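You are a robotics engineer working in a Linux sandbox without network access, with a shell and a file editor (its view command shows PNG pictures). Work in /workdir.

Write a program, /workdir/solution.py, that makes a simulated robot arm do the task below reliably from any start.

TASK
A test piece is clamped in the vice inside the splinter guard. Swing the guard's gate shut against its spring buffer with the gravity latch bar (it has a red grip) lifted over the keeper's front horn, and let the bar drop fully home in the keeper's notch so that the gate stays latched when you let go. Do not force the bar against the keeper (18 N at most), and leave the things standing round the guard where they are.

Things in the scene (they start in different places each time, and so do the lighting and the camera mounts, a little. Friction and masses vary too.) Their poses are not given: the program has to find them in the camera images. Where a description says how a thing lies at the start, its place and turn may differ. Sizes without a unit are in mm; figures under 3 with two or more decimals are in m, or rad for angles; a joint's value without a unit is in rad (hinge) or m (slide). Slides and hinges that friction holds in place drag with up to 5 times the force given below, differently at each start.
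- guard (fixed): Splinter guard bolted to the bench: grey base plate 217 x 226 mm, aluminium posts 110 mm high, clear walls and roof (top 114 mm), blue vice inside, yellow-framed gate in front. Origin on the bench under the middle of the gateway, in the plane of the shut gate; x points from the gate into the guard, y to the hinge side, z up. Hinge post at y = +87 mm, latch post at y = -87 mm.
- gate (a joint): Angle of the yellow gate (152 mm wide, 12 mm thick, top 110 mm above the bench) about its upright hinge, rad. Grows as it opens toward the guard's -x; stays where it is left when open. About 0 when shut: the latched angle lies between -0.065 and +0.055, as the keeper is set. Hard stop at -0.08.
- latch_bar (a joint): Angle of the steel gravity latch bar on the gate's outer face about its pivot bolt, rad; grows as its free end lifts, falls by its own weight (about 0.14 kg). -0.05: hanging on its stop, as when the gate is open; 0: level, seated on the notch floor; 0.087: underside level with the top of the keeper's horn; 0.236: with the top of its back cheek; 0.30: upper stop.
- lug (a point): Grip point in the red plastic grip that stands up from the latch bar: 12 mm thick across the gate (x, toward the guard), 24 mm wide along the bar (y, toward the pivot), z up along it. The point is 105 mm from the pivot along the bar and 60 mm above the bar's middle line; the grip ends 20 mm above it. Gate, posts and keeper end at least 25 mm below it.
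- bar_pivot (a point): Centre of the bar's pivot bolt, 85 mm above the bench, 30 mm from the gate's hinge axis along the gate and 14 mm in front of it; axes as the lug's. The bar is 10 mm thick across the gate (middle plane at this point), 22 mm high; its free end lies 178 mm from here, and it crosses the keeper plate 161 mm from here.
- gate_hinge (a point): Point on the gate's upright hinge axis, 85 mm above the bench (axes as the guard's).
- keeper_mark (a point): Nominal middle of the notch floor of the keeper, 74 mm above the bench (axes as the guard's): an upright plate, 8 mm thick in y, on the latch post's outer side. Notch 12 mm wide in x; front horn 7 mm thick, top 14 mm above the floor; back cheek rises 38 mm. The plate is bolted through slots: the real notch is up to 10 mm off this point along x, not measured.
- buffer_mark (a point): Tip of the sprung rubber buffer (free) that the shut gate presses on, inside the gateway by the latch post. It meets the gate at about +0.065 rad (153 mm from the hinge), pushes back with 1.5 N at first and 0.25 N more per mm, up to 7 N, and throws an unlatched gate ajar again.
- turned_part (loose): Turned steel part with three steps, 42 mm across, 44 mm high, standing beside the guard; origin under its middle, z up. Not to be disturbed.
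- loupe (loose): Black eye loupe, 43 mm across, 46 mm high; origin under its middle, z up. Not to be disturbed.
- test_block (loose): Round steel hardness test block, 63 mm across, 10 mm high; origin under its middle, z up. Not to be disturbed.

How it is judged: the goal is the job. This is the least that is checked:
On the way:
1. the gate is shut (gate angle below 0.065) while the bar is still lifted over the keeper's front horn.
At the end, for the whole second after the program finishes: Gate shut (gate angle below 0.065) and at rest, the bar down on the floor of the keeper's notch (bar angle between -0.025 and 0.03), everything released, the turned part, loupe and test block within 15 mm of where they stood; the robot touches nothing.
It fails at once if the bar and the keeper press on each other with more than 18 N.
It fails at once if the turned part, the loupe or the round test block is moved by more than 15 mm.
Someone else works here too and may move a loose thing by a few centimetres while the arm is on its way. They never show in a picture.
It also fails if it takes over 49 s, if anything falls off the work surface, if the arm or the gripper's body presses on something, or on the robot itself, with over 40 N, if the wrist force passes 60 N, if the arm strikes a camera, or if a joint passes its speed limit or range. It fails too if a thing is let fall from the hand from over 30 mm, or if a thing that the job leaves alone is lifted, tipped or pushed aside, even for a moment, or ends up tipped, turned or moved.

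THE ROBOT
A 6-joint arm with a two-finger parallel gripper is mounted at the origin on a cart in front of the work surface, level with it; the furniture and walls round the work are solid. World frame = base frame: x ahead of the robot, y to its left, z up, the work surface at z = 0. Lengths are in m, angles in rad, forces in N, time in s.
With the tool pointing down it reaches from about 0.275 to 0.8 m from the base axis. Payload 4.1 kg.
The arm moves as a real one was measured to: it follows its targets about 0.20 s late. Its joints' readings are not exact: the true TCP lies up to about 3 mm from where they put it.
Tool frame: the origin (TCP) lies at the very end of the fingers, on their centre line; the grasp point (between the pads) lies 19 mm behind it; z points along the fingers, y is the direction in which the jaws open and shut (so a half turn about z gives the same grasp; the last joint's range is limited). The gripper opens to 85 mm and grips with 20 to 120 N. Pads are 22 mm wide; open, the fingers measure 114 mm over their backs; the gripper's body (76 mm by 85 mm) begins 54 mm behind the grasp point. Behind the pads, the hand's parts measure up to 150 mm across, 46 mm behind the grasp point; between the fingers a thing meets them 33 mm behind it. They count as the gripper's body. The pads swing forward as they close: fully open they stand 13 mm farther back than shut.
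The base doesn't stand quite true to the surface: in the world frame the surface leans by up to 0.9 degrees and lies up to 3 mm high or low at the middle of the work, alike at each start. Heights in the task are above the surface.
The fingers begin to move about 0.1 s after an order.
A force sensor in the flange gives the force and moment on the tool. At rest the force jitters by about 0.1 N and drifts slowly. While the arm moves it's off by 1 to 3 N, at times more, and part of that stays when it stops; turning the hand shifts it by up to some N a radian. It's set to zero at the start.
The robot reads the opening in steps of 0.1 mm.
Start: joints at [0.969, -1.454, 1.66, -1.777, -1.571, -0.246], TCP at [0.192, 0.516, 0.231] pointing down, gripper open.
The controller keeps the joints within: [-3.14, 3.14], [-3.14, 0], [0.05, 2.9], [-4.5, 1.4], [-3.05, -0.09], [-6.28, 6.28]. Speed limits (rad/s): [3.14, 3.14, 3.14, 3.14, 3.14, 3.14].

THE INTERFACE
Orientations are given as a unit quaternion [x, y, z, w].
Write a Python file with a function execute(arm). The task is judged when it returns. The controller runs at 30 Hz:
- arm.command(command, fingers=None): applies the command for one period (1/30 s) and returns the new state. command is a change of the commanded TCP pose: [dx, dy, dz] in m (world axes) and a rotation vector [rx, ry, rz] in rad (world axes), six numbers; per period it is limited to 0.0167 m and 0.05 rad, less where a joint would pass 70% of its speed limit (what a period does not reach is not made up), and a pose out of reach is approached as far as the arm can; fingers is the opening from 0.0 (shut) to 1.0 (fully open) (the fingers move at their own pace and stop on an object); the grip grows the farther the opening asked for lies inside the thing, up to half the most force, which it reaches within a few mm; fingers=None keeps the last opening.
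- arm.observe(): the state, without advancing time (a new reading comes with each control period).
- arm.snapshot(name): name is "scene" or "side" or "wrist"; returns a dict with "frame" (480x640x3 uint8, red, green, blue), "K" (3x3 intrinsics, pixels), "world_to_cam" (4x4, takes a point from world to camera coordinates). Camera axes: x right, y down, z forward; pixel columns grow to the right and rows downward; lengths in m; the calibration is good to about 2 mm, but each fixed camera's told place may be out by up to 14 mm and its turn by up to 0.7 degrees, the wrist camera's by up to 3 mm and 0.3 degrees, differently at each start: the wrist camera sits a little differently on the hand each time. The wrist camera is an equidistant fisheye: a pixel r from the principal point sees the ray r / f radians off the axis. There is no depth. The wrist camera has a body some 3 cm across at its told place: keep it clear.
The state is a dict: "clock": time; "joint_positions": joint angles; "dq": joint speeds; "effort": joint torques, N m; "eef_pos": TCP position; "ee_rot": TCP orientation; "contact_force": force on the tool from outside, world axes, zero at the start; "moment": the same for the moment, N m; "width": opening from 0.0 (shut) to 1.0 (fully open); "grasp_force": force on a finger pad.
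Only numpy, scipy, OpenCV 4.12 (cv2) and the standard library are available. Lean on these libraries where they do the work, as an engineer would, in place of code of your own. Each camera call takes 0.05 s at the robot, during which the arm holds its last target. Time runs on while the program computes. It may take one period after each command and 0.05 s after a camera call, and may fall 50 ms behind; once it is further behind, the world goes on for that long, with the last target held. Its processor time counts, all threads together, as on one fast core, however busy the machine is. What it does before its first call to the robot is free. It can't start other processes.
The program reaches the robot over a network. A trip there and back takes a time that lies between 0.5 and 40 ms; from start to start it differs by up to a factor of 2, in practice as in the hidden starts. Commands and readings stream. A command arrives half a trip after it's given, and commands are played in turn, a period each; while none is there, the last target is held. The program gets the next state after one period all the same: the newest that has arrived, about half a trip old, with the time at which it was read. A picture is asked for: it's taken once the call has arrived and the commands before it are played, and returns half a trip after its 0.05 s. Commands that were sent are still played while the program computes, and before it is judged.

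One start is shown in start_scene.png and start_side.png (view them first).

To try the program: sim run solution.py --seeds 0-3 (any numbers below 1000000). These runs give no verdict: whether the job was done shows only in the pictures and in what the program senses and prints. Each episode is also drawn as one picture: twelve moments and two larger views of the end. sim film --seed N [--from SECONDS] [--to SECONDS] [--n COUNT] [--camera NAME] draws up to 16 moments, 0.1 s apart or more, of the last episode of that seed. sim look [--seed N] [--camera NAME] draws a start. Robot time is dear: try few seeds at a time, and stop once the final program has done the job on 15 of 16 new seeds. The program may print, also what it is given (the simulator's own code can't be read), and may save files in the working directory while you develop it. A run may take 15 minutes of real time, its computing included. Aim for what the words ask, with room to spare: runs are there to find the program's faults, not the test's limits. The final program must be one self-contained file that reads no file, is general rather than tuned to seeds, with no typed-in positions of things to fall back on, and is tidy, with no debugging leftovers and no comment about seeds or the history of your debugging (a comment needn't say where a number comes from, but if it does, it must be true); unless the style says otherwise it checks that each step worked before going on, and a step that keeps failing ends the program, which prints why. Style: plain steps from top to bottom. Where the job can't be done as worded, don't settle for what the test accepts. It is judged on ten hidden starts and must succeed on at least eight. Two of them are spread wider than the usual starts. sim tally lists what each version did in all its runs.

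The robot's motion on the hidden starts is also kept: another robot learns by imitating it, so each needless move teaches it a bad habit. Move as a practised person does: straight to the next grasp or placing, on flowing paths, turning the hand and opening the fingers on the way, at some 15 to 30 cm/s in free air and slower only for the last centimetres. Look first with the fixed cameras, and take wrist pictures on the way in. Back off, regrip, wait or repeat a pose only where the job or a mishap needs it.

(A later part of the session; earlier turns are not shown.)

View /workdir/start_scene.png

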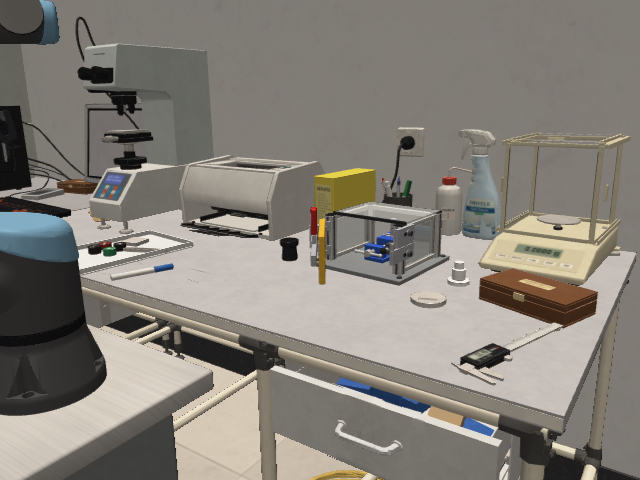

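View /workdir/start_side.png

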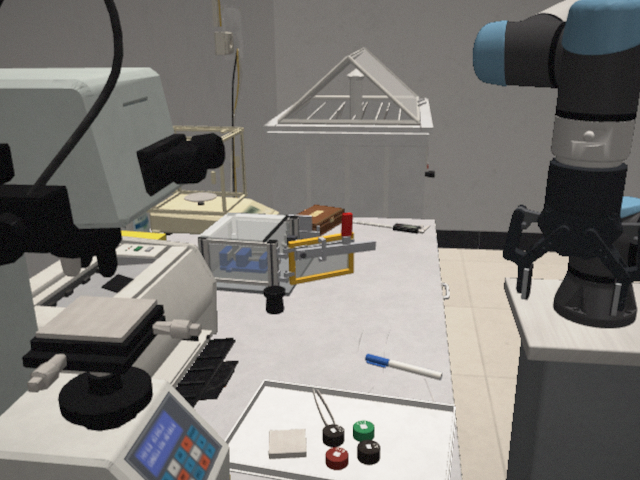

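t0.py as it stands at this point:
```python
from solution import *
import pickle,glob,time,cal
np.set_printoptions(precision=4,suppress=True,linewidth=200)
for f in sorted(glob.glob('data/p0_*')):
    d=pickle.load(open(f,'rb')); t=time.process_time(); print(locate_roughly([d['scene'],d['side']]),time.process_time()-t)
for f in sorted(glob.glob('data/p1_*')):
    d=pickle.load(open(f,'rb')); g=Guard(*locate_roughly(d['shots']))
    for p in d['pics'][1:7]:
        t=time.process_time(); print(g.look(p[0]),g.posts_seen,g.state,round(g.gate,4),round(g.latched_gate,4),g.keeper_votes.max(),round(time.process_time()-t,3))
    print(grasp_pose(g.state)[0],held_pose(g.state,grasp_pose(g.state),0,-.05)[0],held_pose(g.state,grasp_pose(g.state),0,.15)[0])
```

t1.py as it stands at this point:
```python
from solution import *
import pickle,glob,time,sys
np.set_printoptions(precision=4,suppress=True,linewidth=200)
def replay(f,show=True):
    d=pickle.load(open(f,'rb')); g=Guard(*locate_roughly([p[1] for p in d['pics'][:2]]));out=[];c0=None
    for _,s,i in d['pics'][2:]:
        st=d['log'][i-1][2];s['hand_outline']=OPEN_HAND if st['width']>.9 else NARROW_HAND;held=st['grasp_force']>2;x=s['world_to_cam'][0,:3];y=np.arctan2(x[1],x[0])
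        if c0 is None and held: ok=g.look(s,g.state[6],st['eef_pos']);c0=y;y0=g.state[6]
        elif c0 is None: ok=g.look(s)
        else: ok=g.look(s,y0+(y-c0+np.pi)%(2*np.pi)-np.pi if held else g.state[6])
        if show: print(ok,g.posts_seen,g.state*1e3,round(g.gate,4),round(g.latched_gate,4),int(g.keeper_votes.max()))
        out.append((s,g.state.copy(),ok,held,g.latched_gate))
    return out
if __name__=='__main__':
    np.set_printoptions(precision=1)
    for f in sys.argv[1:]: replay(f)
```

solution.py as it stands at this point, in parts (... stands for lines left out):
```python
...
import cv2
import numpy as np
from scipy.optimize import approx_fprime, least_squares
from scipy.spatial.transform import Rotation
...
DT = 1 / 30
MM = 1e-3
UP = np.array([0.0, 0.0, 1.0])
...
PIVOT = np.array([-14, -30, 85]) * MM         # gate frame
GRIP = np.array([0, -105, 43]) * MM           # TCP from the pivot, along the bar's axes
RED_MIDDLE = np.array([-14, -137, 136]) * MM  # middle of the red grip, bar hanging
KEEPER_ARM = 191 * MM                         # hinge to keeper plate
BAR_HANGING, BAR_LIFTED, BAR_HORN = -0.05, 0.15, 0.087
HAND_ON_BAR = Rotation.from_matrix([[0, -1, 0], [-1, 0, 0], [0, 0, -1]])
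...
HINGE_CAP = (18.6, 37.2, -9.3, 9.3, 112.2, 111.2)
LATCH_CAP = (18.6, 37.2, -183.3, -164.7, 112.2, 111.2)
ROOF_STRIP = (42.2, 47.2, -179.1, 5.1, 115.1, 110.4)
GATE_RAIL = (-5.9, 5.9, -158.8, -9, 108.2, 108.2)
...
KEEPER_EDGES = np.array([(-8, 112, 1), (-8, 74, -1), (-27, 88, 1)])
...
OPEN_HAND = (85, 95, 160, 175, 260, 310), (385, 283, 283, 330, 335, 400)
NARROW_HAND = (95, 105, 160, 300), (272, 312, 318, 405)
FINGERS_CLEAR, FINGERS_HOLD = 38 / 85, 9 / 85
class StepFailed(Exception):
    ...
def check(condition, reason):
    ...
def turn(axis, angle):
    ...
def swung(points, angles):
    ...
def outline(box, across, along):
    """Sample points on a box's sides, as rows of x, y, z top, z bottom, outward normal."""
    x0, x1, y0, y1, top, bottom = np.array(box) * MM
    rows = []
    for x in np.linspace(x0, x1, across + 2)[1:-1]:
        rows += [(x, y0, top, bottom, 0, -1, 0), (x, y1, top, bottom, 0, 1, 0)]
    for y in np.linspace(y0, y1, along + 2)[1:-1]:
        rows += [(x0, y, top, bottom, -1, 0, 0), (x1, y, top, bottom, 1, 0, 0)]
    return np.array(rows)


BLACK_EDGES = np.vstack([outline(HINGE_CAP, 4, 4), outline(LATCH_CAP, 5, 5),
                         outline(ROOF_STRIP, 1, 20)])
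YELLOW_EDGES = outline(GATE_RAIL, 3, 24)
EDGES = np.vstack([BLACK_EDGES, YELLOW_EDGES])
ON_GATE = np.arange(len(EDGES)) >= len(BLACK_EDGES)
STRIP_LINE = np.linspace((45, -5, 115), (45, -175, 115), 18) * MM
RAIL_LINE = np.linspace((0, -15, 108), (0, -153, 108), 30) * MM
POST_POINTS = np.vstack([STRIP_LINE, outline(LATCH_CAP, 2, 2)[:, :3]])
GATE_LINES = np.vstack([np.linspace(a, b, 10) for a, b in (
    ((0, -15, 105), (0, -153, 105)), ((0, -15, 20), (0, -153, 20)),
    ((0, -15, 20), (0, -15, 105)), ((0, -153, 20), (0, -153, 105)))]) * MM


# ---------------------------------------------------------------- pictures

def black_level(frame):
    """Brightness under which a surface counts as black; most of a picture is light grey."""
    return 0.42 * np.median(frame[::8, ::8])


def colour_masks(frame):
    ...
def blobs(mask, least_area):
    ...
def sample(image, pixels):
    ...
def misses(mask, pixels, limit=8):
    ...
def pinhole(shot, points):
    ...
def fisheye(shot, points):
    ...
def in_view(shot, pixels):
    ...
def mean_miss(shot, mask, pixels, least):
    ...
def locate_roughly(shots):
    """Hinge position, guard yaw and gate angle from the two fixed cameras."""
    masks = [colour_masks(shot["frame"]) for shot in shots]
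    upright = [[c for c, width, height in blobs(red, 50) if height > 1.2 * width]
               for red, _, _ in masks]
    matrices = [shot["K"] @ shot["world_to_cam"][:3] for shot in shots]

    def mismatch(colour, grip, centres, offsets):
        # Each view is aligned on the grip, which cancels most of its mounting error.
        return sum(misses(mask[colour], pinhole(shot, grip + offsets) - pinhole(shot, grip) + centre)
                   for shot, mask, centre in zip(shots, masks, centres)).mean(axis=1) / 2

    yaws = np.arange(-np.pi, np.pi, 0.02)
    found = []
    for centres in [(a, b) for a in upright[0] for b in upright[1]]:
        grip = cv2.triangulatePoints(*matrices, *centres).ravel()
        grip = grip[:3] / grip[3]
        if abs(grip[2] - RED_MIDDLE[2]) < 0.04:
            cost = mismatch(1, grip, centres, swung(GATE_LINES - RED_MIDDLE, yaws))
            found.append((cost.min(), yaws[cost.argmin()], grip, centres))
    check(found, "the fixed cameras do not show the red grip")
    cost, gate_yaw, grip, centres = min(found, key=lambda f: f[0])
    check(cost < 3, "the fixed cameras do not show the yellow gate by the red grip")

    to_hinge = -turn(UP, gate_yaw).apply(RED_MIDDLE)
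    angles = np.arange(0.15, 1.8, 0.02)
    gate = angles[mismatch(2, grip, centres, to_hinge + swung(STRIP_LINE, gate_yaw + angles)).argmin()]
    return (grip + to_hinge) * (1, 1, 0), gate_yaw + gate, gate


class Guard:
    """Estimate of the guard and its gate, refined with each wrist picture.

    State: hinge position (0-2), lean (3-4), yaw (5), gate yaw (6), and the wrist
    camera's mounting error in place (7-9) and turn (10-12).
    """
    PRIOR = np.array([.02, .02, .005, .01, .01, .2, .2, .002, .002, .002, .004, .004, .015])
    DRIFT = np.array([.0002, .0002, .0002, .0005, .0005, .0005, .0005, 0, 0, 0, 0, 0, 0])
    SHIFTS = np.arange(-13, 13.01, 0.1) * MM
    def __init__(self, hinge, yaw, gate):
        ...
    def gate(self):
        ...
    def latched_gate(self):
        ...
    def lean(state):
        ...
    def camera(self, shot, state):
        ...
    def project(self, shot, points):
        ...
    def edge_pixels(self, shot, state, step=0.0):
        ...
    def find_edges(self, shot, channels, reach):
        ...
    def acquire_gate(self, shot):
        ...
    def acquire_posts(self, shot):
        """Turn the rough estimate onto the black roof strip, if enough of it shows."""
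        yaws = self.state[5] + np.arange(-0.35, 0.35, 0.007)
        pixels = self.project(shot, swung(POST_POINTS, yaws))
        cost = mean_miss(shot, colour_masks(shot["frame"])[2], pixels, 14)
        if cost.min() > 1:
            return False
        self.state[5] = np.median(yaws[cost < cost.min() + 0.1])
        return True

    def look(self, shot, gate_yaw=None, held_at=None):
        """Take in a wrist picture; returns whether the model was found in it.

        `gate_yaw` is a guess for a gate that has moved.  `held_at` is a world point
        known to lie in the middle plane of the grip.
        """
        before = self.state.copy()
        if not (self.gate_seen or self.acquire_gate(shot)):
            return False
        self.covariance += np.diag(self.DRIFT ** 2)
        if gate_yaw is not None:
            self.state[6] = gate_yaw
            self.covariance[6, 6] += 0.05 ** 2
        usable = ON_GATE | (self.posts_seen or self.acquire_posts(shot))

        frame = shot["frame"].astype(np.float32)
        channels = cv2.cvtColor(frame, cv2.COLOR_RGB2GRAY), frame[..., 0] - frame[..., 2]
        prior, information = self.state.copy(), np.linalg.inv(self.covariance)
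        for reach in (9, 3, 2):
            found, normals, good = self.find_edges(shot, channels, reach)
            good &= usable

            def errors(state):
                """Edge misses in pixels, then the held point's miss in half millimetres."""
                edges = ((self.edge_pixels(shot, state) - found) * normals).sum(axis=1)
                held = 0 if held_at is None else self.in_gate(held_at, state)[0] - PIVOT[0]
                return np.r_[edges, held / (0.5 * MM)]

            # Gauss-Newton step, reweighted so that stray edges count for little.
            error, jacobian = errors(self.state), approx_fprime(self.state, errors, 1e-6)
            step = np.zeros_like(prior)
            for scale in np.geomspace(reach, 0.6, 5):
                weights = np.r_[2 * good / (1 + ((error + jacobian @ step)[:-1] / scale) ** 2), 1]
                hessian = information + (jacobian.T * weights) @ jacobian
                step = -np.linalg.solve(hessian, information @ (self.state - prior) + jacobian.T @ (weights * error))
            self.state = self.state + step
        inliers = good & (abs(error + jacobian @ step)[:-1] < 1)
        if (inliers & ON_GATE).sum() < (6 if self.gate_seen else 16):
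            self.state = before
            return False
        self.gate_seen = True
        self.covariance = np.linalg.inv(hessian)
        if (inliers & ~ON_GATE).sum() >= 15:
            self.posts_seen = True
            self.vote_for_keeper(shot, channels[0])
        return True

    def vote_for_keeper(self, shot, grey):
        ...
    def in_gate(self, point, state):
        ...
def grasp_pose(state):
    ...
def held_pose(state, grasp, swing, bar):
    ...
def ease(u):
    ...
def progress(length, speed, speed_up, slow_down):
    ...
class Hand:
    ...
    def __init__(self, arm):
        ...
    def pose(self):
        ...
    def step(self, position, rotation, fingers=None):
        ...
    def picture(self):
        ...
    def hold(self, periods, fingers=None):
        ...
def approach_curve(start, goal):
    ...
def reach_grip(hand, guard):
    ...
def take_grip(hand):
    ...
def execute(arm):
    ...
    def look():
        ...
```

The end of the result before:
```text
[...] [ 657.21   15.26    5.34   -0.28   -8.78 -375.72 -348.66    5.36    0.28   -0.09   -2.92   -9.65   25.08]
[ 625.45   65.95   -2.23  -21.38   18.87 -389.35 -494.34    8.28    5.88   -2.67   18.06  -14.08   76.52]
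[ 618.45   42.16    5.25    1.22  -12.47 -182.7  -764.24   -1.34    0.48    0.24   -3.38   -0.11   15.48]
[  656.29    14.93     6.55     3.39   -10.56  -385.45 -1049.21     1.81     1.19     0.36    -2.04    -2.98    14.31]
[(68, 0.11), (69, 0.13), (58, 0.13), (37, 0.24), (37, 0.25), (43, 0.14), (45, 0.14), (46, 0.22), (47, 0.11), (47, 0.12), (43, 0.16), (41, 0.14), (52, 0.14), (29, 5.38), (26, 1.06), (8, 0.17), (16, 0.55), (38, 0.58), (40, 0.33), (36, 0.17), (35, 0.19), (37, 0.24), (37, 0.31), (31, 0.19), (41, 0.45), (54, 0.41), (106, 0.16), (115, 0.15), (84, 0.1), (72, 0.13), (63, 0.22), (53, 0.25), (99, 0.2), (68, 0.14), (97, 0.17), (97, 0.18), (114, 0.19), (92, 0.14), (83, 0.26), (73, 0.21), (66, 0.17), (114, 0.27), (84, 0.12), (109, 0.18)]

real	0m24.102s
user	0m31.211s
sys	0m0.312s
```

```bash
cd /workdir; cat > v8.py <<'E'
from solution import *
import pickle,glob
t=[]
for k in (0,3,5,6):
    d=pickle.load(open(glob.glob('data/p0_%d*'%k)[0],'rb'));sh=[d['scene'],d['side']]
    h,yaw,g=locate_roughly(sh);row=[]
    for s in sh:
        r,y,b=colour_masks(s['frame']);c=min([c for c,w,hh in blobs(r,50) if hh>1.2*w],key=lambda c:abs(c[0]-320))
        G=h+turn(UP,yaw-g).apply(RED_MIDDLE)
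        P=np.vstack([h+turn(UP,yaw-g).apply(GATE_LINES),h+turn(UP,yaw).apply(STRIP_LINE)])
        q=pinhole(s,P)-pinhole(s,G)+c;o=(c-(100,25)).astype(int)
        im=s['frame'][...,::-1].copy();im[y]=(0,255,255);im[b]=(120,0,0)
        im=cv2.resize(im[o[1]:o[1]+100,o[0]:o[0]+190],None,fx=4.5,fy=4.5,interpolation=0)
        for p in q: cv2.circle(im,tuple(((p-o+.5)*4.5).astype(int)),2,(255,0,255),-1)
        row.append(im)
    t.append(np.hstack(row))
cv2.imwrite('pics/m.png',np.vstack(t))
E
python3 v8.py
```

View /workdir/pics/m.png

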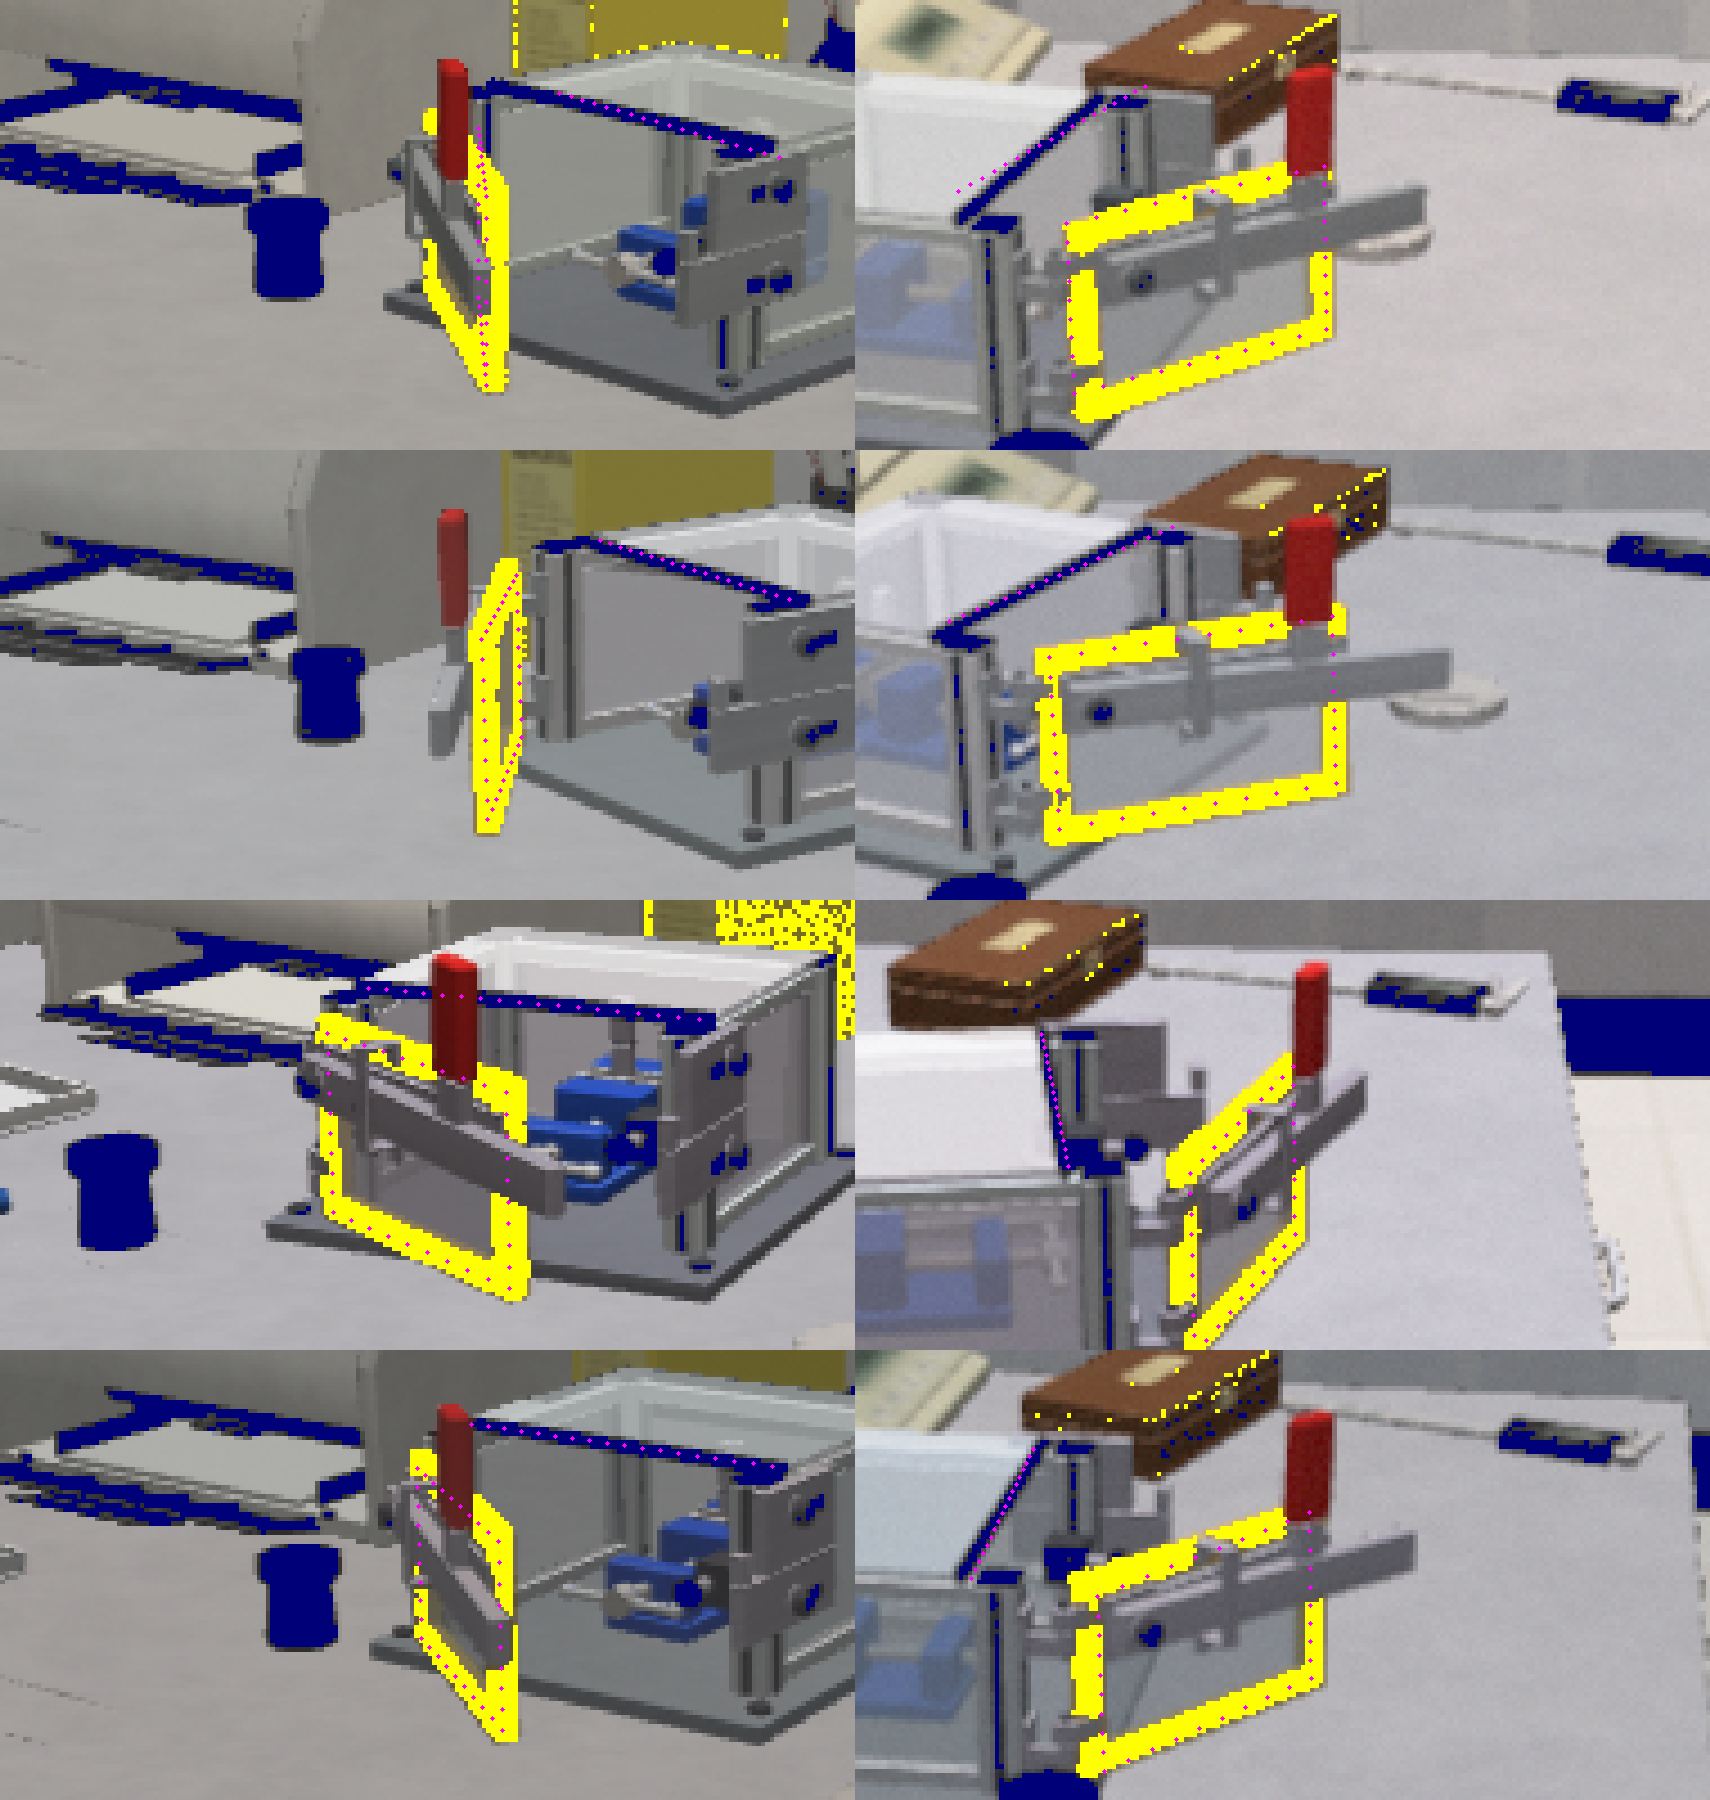

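```bash
cd /workdir; python3 - <<'E'
s=open('solution.py').read()
a=s.index("    def mismatch("); b=s.index("class Guard")
s=s[:a]+'''    def mismatch(colour, grip, centres, offsets):
        # Each view is aligned on the grip, which cancels most of its mounting error.
        return sum(misses(mask[colour], pinhole(shot, grip + offsets) - pinhole(shot, grip) + centre)
                   for shot, mask, centre in zip(shots, masks, centres)).mean(axis=1) / 2

    yaws = np.arange(-np.pi, np.pi, 0.025)
    found = []
    for centres in [(a, b) for a in upright[0] for b in upright[1]]:
        grip = cv2.triangulatePoints(*matrices, *centres).ravel()
        grip = grip[:3] / grip[3]
        if abs(grip[2] - RED_MIDDLE[2]) < 0.04:
            found.append((mismatch(YELLOW, grip, centres, swung(GATE_LINES - RED_MIDDLE, yaws)), grip, centres))
    check(found, "the fixed cameras do not show the red grip")
    gate_cost, grip, centres = min(found, key=lambda f: f[0].min())
    check(gate_cost.min() < 3, "the fixed cameras do not show the yellow gate by the red grip")

    # Among the likely gate yaws, take the one that also puts the roof strip where it shows.
    likely = gate_cost.argsort()[:16]
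    angles = np.arange(0.15, 1.8, 0.025)
    strips = swung((swung(STRIP_LINE, angles) - RED_MIDDLE).reshape(-1, 3), yaws[likely])
    cost = mismatch(BLACK, grip, centres, strips.reshape(-1, len(STRIP_LINE), 3)).reshape(len(likely), -1)
    i, j = np.unravel_index((cost + gate_cost[likely, None]).argmin(), cost.shape)
    gate_yaw, gate = yaws[likely[i]], angles[j]
    return (grip - turn(UP, gate_yaw).apply(RED_MIDDLE)) * (1, 1, 0), gate_yaw + gate, gate


'''+s[b:]
s=s.replace("def black_level","RED, YELLOW, BLACK = range(3)\n\n\ndef black_level")
s=s.replace("(hue < 6)","(hue < 5)")
s=s.replace("np.linspace((45, -5, 115), (45, -175, 115), 18)","np.linspace((44.6, 2, 114), (44.6, -176, 114), 20)")
s=s.replace("((0, -15, 20), (0, -15, 105)), ((0, -153, 20), (0, -153, 105))","((0, -15, 20), (0, -15, 60)), ((0, -153, 20), (0, -153, 60))")
s=s.replace("POST_POINTS = np.vstack([STRIP_LINE, outline(LATCH_CAP, 2, 2)[:, :3]])\n","")
a=s.index("        yaws = self.state[5] + np.arange"); b=s.index("    def look(self")
s=s[:a]+'''        yaws = self.state[5] + np.arange(-0.2, 0.2, 0.005)
        strip = self.project(shot, swung(STRIP_LINE, yaws))
        roof = self.project(shot, swung(STRIP_LINE[1:-1] + (7 * MM, 0, 0), yaws))
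        grey = cv2.cvtColor(shot["frame"], cv2.COLOR_RGB2GRAY)
        black = black_level(shot["frame"])
        cost = mean_miss(shot, grey < black, strip, 7) + mean_miss(shot, grey > 2 * black, roof, 6)
        if cost.min() > 0.6:
            return False
        self.state[5] = np.median(yaws[cost < cost.min() + 0.1])
        return True

'''+s[b:]
open('solution.py','w').write(s)
E
python3 t0.py 2>&1| head -8;python3 t1.py data/r_546981.pkl | sed -n '1,9p;28,40p'; python3 t1.py data/r_533773.pkl | sed -n '1,9p;20,40p';time python3 cal2.py data/r_* data/p1_*
```

```text
(array([0.6149, 0.0383, 0.    ]), np.float64(-0.1665926535898017), np.float64(0.575)) 0.07887592100000007
(array([ 0.6141,  0.0581, -0.    ]), np.float64(-0.5415926535898004), np.float64(0.575)) 0.06338565200000001
(array([0.5689, 0.0539, 0.    ]), np.float64(-0.31659265358980104), np.float64(0.6249999999999999)) 0.055740911000000004
(array([ 0.6624,  0.0145, -0.    ]), np.float64(-0.39159265358980067), np.float64(0.6499999999999999)) 0.05279211999999989
(array([ 0.5595,  0.032 , -0.    ]), np.float64(-0.3415926535898005), np.float64(0.7499999999999999)) 0.055298077
(array([ 0.4813,  0.0922, -0.    ]), np.float64(0.18340734641019674), np.float64(0.475)) 0.06609945899999992
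(array([0.5762, 0.0701, 0.    ]), np.float64(-0.016592653589801887), np.float64(0.6749999999999999)) 0.05784490500000006
(array([ 0.6357,  0.0707, -0.    ]), np.float64(-0.41659265358979947), np.float64(0.9749999999999999)) 0.06403733500000008
False False [  635.7    70.7    -0.      0.      0.   -416.6 -1391.6     0.      0.      0.      0.      0.      0. ] 0.975 0.0681 0
True False [  628.2    66.6     0.9    -0.2     0.3  -416.6 -1389.2    -0.      0.     -0.1    -0.1    -0.1     0. ] 0.9726 0.0681 0
True False [  627.3    69.1     2.7    -0.4     1.6  -416.6 -1383.2    -0.6     0.7    -0.2     0.     -1.7     7.8] 0.9666 0.0681 0
True False [  627.8    68.3     3.5     0.3     2.6  -416.6 -1389.2     0.7     0.9    -0.3     2.4    -1.2    12.1] 0.9726 0.0681 0
True False [  627.9    68.4     2.9     0.5     2.1  -416.6 -1252.2     0.8     1.2    -0.3     2.5    -1.6    13. ] 0.8356 0.0681 0
True False [  627.8    68.6     2.7     0.9     2.1  -416.6 -1024.4     0.8     1.3    -0.2     2.4    -1.7    13.9] 0.6078 0.0681 0
True True [ 629.3   68.9    4.4    0.4   -6.  -429.2 -820.3    0.9    0.4   -0.7    1.6   -1.8   15.8] 0.3911 0.0147 75
True True [ 629.2   68.9    4.5    0.8   -7.7 -428.9 -559.3    0.9    0.7   -0.7    1.5   -1.7   16. ] 0.1304 0.0147 75
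True True [ 629.3   68.9    4.7    1.3   -8.8 -428.9 -556.4    0.9    0.7   -0.6    1.6   -1.8   15.7] 0.1274 0.0147 75
True True [ 630.3   69.3    5.7    5.9  -18.8 -428.9 -499.6    0.9    0.9   -0.4    2.    -2.8   13.3] 0.0708 0.0147 75
True True [ 630.3   69.3    5.7    6.2  -19.  -428.8 -496.6    0.9    0.9   -0.4    2.    -2.8   13.2] 0.0677 0.0147 75
True True [ 630.3   69.3    5.8    6.3  -19.3 -428.8 -493.7    0.9    0.9   -0.4    2.    -2.8   13.2] 0.0649 0.0147 75
True True [ 630.3   69.3    5.8    6.3  -19.3 -428.8 -491.7    0.9    0.9   -0.4    2.    -2.8   13.2] 0.0628 0.0147 75
True True [ 630.3   69.3    5.9    6.4  -19.3 -428.8 -488.7    0.9    0.9   -0.4    2.    -2.8   13.2] 0.0599 0.0147 75
True True [ 630.2   69.3    5.9    6.4  -19.3 -428.8 -488.4    0.9    0.9   -0.4    2.    -2.8   13.2] 0.0597 0.0147 75
True True [ 630.2   69.4    6.     6.5  -19.5 -428.8 -494.1    0.9    0.9   -0.4    2.    -2.8   13.1] 0.0653 0.0147 75
True True [ 630.2   69.3    5.7    6.2  -19.2 -429.1 -495.1    0.9    0.9   -0.6    2.    -2.9   12.9] 0.066 0.0147 75
True True [ 630.2   69.1    5.7    6.   -18.5 -428.8 -494.8    0.9    1.    -0.7    1.9   -2.6   13.1] 0.0661 0.0147 75
True True [ 630.    69.1    5.7    5.3  -18.6 -427.4 -494.3    0.8    1.    -0.6    1.1   -1.5   14.7] 0.0669 0.0147 75
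True True [  653.9    12.5     5.5    -1.4    -0.5  -406.8 -1069.1     0.      0.3    -0.8    -0.7    -0.5    -2.7] 0.6623 -0.0429 54
True True [  653.     17.1     6.5    -0.9     1.6  -387.5 -1049.5    -0.8     1.     -0.8    -1.4    -2.8    16. ] 0.662 -0.0429 107
True True [  653.4    17.2     5.4    -3.1    -4.1  -387.5 -1047.6    -0.9     1.3    -0.6    -1.8    -4.9    15.9] 0.6601 -0.0419 169
True True [  655.4    14.7     5.2    -1.3    -5.2  -383.1 -1069.5     3.3     1.6    -0.5    -0.6    -7.     19.6] 0.6865 -0.0419 223
True True [  655.5    14.7     5.1    -2.     -5.6  -383.8 -1069.6     3.3     1.6    -0.5    -0.5    -7.1    19.5] 0.6859 -0.0419 279
True True [ 655.8   15.     5.2   -0.8   -5.8 -382.9 -861.1    3.4    1.2   -0.5   -0.4   -7.3   19.6] 0.4782 -0.0419 344
True True [ 656.1   14.8    5.3    0.    -6.3 -383.2 -650.4    3.4    1.2   -0.4   -0.1   -7.2   18.9] 0.2671 -0.0419 422
True True [ 656.3   14.7    5.2    0.6   -6.1 -384.1 -380.9    3.5    1.1   -0.6    0.1   -7.    17.9] -0.0032 -0.0419 422
True True [ 656.2   14.6    5.2    0.9   -5.6 -384.  -378.2    3.5    1.1   -0.7    0.1   -6.9   17.7] -0.0058 -0.0419 422
True True [ 655.5   15.     5.4    3.2   -1.8 -382.6 -344.1    3.4    0.9   -0.9   -0.6   -6.5   17.5] -0.0385 -0.0419 422
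True True [ 655.5   15.1    5.4    3.4   -1.5 -382.5 -341.3    3.4    0.9   -0.9   -0.6   -6.5   17.5] -0.0413 -0.0419 422
True True [ 655.5   15.1    5.4    3.6   -1.2 -382.4 -340.4    3.4    0.9   -0.9   -0.7   -6.5   17.5] -0.042 -0.0419 422
True True [ 655.5   15.1    5.5    3.8   -0.9 -382.3 -340.3    3.4    0.9   -0.9   -0.8   -6.4   17.5] -0.042 -0.0419 422
True True [ 655.5   15.1    5.5    3.9   -0.6 -382.2 -340.4    3.4    0.9   -0.9   -0.8   -6.4   17.5] -0.0418 -0.0419 422
True True [ 655.4   15.1    5.5    4.    -0.4 -382.2 -340.3    3.4    0.8   -0.9   -0.9   -6.4   17.5] -0.0418 -0.0419 422
True True [ 655.4   15.1    5.5    4.1   -0.2 -382.2 -340.1    3.4    0.8   -1.    -0.9   -6.4   17.4] -0.0421 -0.0419 422
True True [ 655.4   15.1    5.7    4.4    0.2 -381.9 -339.6    3.3    0.9   -0.9   -1.    -6.3   17.6] -0.0423 -0.0419 422
True True [ 655.2   15.2    5.8    4.8    0.7 -381.9 -349.3    3.3    0.8   -1.    -1.1   -6.3   17.5] -0.0326 -0.0419 422
True True [ 655.1   15.3    5.9    4.3    1.5 -381.2 -348.8    3.4    0.6   -0.9   -2.    -6.2   18.2] -0.0324 -0.0419 422
{'postx': (27.87, 0.1), 'cap': (9.34, 0.02), 'capt': (0.86, 0.13), 'sx': (44.62, 0.1), 'sw': (2.56, 0.03), 'sz': (115.02, 0.12), 'st': (4.55, 0.11), 'sy': (92.58, 0.15), 'r0': (8.17, 0.19), 'r1': (159.47, 0.16), 'rw': (5.84, 0.01), 'rz': (109.22, 0.26), 'capy': (-0.64, 0.14)}
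[ 657.22   15.17    5.2    -0.95   -8.23 -376.48 -348.8     5.3     0.29   -0.18   -3.07   -9.46   25.  ]
[ 630.49   69.37    4.84    4.77  -18.05 -425.92 -494.3     1.47    1.17   -0.98    1.4    -2.57   17.98]
[ 618.55   42.14    5.29    1.23  -13.22 -182.82 -764.4    -1.29    0.55    0.24   -3.28   -0.18   15.46]
[  656.38    14.87     6.55     3.05   -11.23  -385.67 -1049.21     1.8      1.2      0.36    -2.09    -2.94    14.25]
[(68, 0.09), (69, 0.16), (58, 0.16), (37, 0.22), (37, 0.25), (43, 0.16), (45, 0.12), (46, 0.23), (47, 0.13), (47, 0.12), (43, 0.18), (41, 0.14), (52, 0.14), (30, 0.14), (32, 0.13), (23, 0.21), (32, 0.13), (38, 0.06), (41, 0.11), (38, 0.13), (38, 0.08), (37, 0.08), (36, 0.11), (44, 0.19), (42, 0.42), (52, 0.08), (106, 0.15), (115, 0.13), (84, 0.1), (72, 0.11), (63, 0.23), (53, 0.25), (99, 0.21), (68, 0.14), (97, 0.13), (97, 0.18), (114, 0.16), (92, 0.12), (83, 0.25), (73, 0.22), (66, 0.17), (114, 0.3), (84, 0.14), (109, 0.19)]

real	0m21.123s
user	0m27.384s
sys	0m0.292s
```

```bash
cd /workdir; sed -i 's/^GATE_RAIL = .*/GATE_RAIL = (-5.85, 5.85, -159.3, -8.3, 109, 109)/; s/^ROOF_STRIP = .*/ROOF_STRIP = (42.1, 47.2, -179.5, 5.5, 115, 110.5)/; s/^LATCH_CAP = .*/LATCH_CAP = (18.6, 37.2, -183.6, -165, 112.2, 111.3)/' solution.py
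cat > v9.py <<'E'
from t1 import *
g=Guard((0,0,0),0,0);t=[]
for f in sys.argv[1:]:
  o=replay(f,False)
  for s,x,ok,h,_ in o[1:3]+o[4:8]:
    g.state=x;row=[];R,T=g.camera(s,x);eye=turn(UP,-x[5]).apply(-T@R)*1e3
    grey=cv2.cvtColor(s['frame'],cv2.COLOR_RGB2GRAY).astype(np.float32);pk=[]
    for x0,z,sg in KEEPER_EDGES:
        X,Y=np.meshgrid(np.arange(-45,15,.1),np.arange(-200,-182,.1))
        P=turn(UP,x[5]).apply(np.c_[X.ravel(),Y.ravel(),X.ravel()*0+z]*MM)
        px=g.project(s,P).reshape(*X.shape,2)
        row.append(sample(s['frame'][...,::-1].copy(),px))
        p=sample(grey,px)[70:110].mean(0);d=(p[10:]-p[:-10])*sg;sh=X[0,5:-5]-x0
        d[abs(sh-float(o[-1][4])*-191)>3]=-99;pk+=[sh[d.argmax()],d.max()]
    print(eye,np.array(pk).round(2));t.append(np.hstack(row))
cv2.imwrite('pics/m.png',np.vstack(t))
E
python3 v9.py data/r_533773.pkl data/r_546981.pkl
cat > v10.py <<'E'
from solution import *
import pickle,glob
np.set_printoptions(precision=2,suppress=True)
t=[]
for f in sorted(glob.glob('data/p0_*')):
    d=pickle.load(open(f,'rb'));s=d['wrist'];st=d['state']
    P=st['eef_pos']+Rotation.from_quat(st['ee_rot']).apply([(0,-.0425,-.013),(0,.0425,-.013)])
    q=fisheye(s,P@s['world_to_cam'][:3,:3].T+s['world_to_cam'][:3,3])
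    g=cv2.cvtColor(s['frame'],cv2.COLOR_RGB2GRAY).astype(np.float32);o=np.arange(-15,15,.1);r=[]
    for p,sg in zip(q,(1,-1)):
        L=p+np.stack(np.meshgrid(o*sg,np.arange(-3,8)),-1);pr=sample(g,L).mean(0);r.append(sg*o[10+(pr[20:]-pr[:-20]).argmax()])
    print(q.ravel(),r,(r[0]+r[1])/2,r[1]-r[0])
    t.append(cv2.resize(np.hstack([s['frame'][280:350,200:260,::-1],s['frame'][280:350,435:495,::-1]]),None,fx=3,fy=3))
cv2.imwrite('pics/m2.png',np.vstack([np.hstack(t[:4]),np.hstack(t[4:])]))
E
python3 v10.py
```

View /workdir/pics/m.png

View /workdir/pics/m2.png

```text
[-180.897  -128.6983  397.4526] [ 7.4  44.33  8.9  48.61  7.8  41.58]
[-146.2485 -156.8431  354.5566] [ 7.4  58.66  8.5  53.57  7.8  57.77]
[-136.1553 -166.0149  261.0118] [ 7.5  60.07  8.9  70.25  7.9  65.82]
[ -85.7831 -163.7842  287.7846] [ 7.6  72.12  8.4  81.77  7.9  77.25]
[ -47.3874 -170.1845  294.1684] [ 7.6  85.48  8.   89.31  7.9  94.63]
[  -0.3266 -176.3964  294.4586] [ 8.2  46.96  7.   40.05  6.8  39.97]
[-232.2414  -73.9838  405.3762] [-3.3   1.22 -5.7   2.93 -5.7  10.14]
[-189.8166 -102.1388  353.9585] [-5.7   4.46 -5.7  57.23 -0.4  10.16]
[-145.4775 -122.2705  284.7219] [-5.7  64.28 -4.8  80.71 -5.7  57.24]
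[-106.4311 -141.7161  294.7222] [ -5.6  102.14  -4.3   91.95  -5.4   91.5 ]
[ -70.8952 -160.1588  293.946 ] [ -3.1  107.26  -2.3   94.75  -2.8   94.61]
[ -27.3072 -173.4352  293.6568] [ -2.9  109.28  -2.6  100.71  -2.     6.63]
[239.19 311.55 453.85 309.97] [np.float64(-3.400000000000041), np.float64(-0.49999999999994493)] -1.949999999999993 2.9000000000000963
[239.16 311.58 453.81 310.  ] [np.float64(2.999999999999936), np.float64(4.500000000000037)] 3.7499999999999867 1.5000000000001013
[239.16 311.56 453.82 309.97] [np.float64(1.0999999999999446), np.float64(5.200000000000035)] 3.1499999999999897 4.10000000000009
[239.23 311.59 453.88 309.99] [np.float64(3.599999999999934), np.float64(6.4000000000000306)] 4.999999999999982 2.8000000000000966
[239.19 311.57 453.84 309.98] [np.float64(3.1999999999999353), np.float64(1.7000000000000473)] 2.4499999999999913 -1.499999999999888
[239.17 311.58 453.84 309.99] [np.float64(4.299999999999933), np.float64(4.500000000000037)] 4.399999999999985 0.2000000000001041
[239.24 311.58 453.91 310.  ] [np.float64(2.7999999999999368), np.float64(7.600000000000026)] 5.1999999999999815 4.8000000000000895
[239.21 311.54 453.89 309.95] [np.float64(-0.7000000000000508), np.float64(2.600000000000044)] 0.9499999999999966 3.300000000000095
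```

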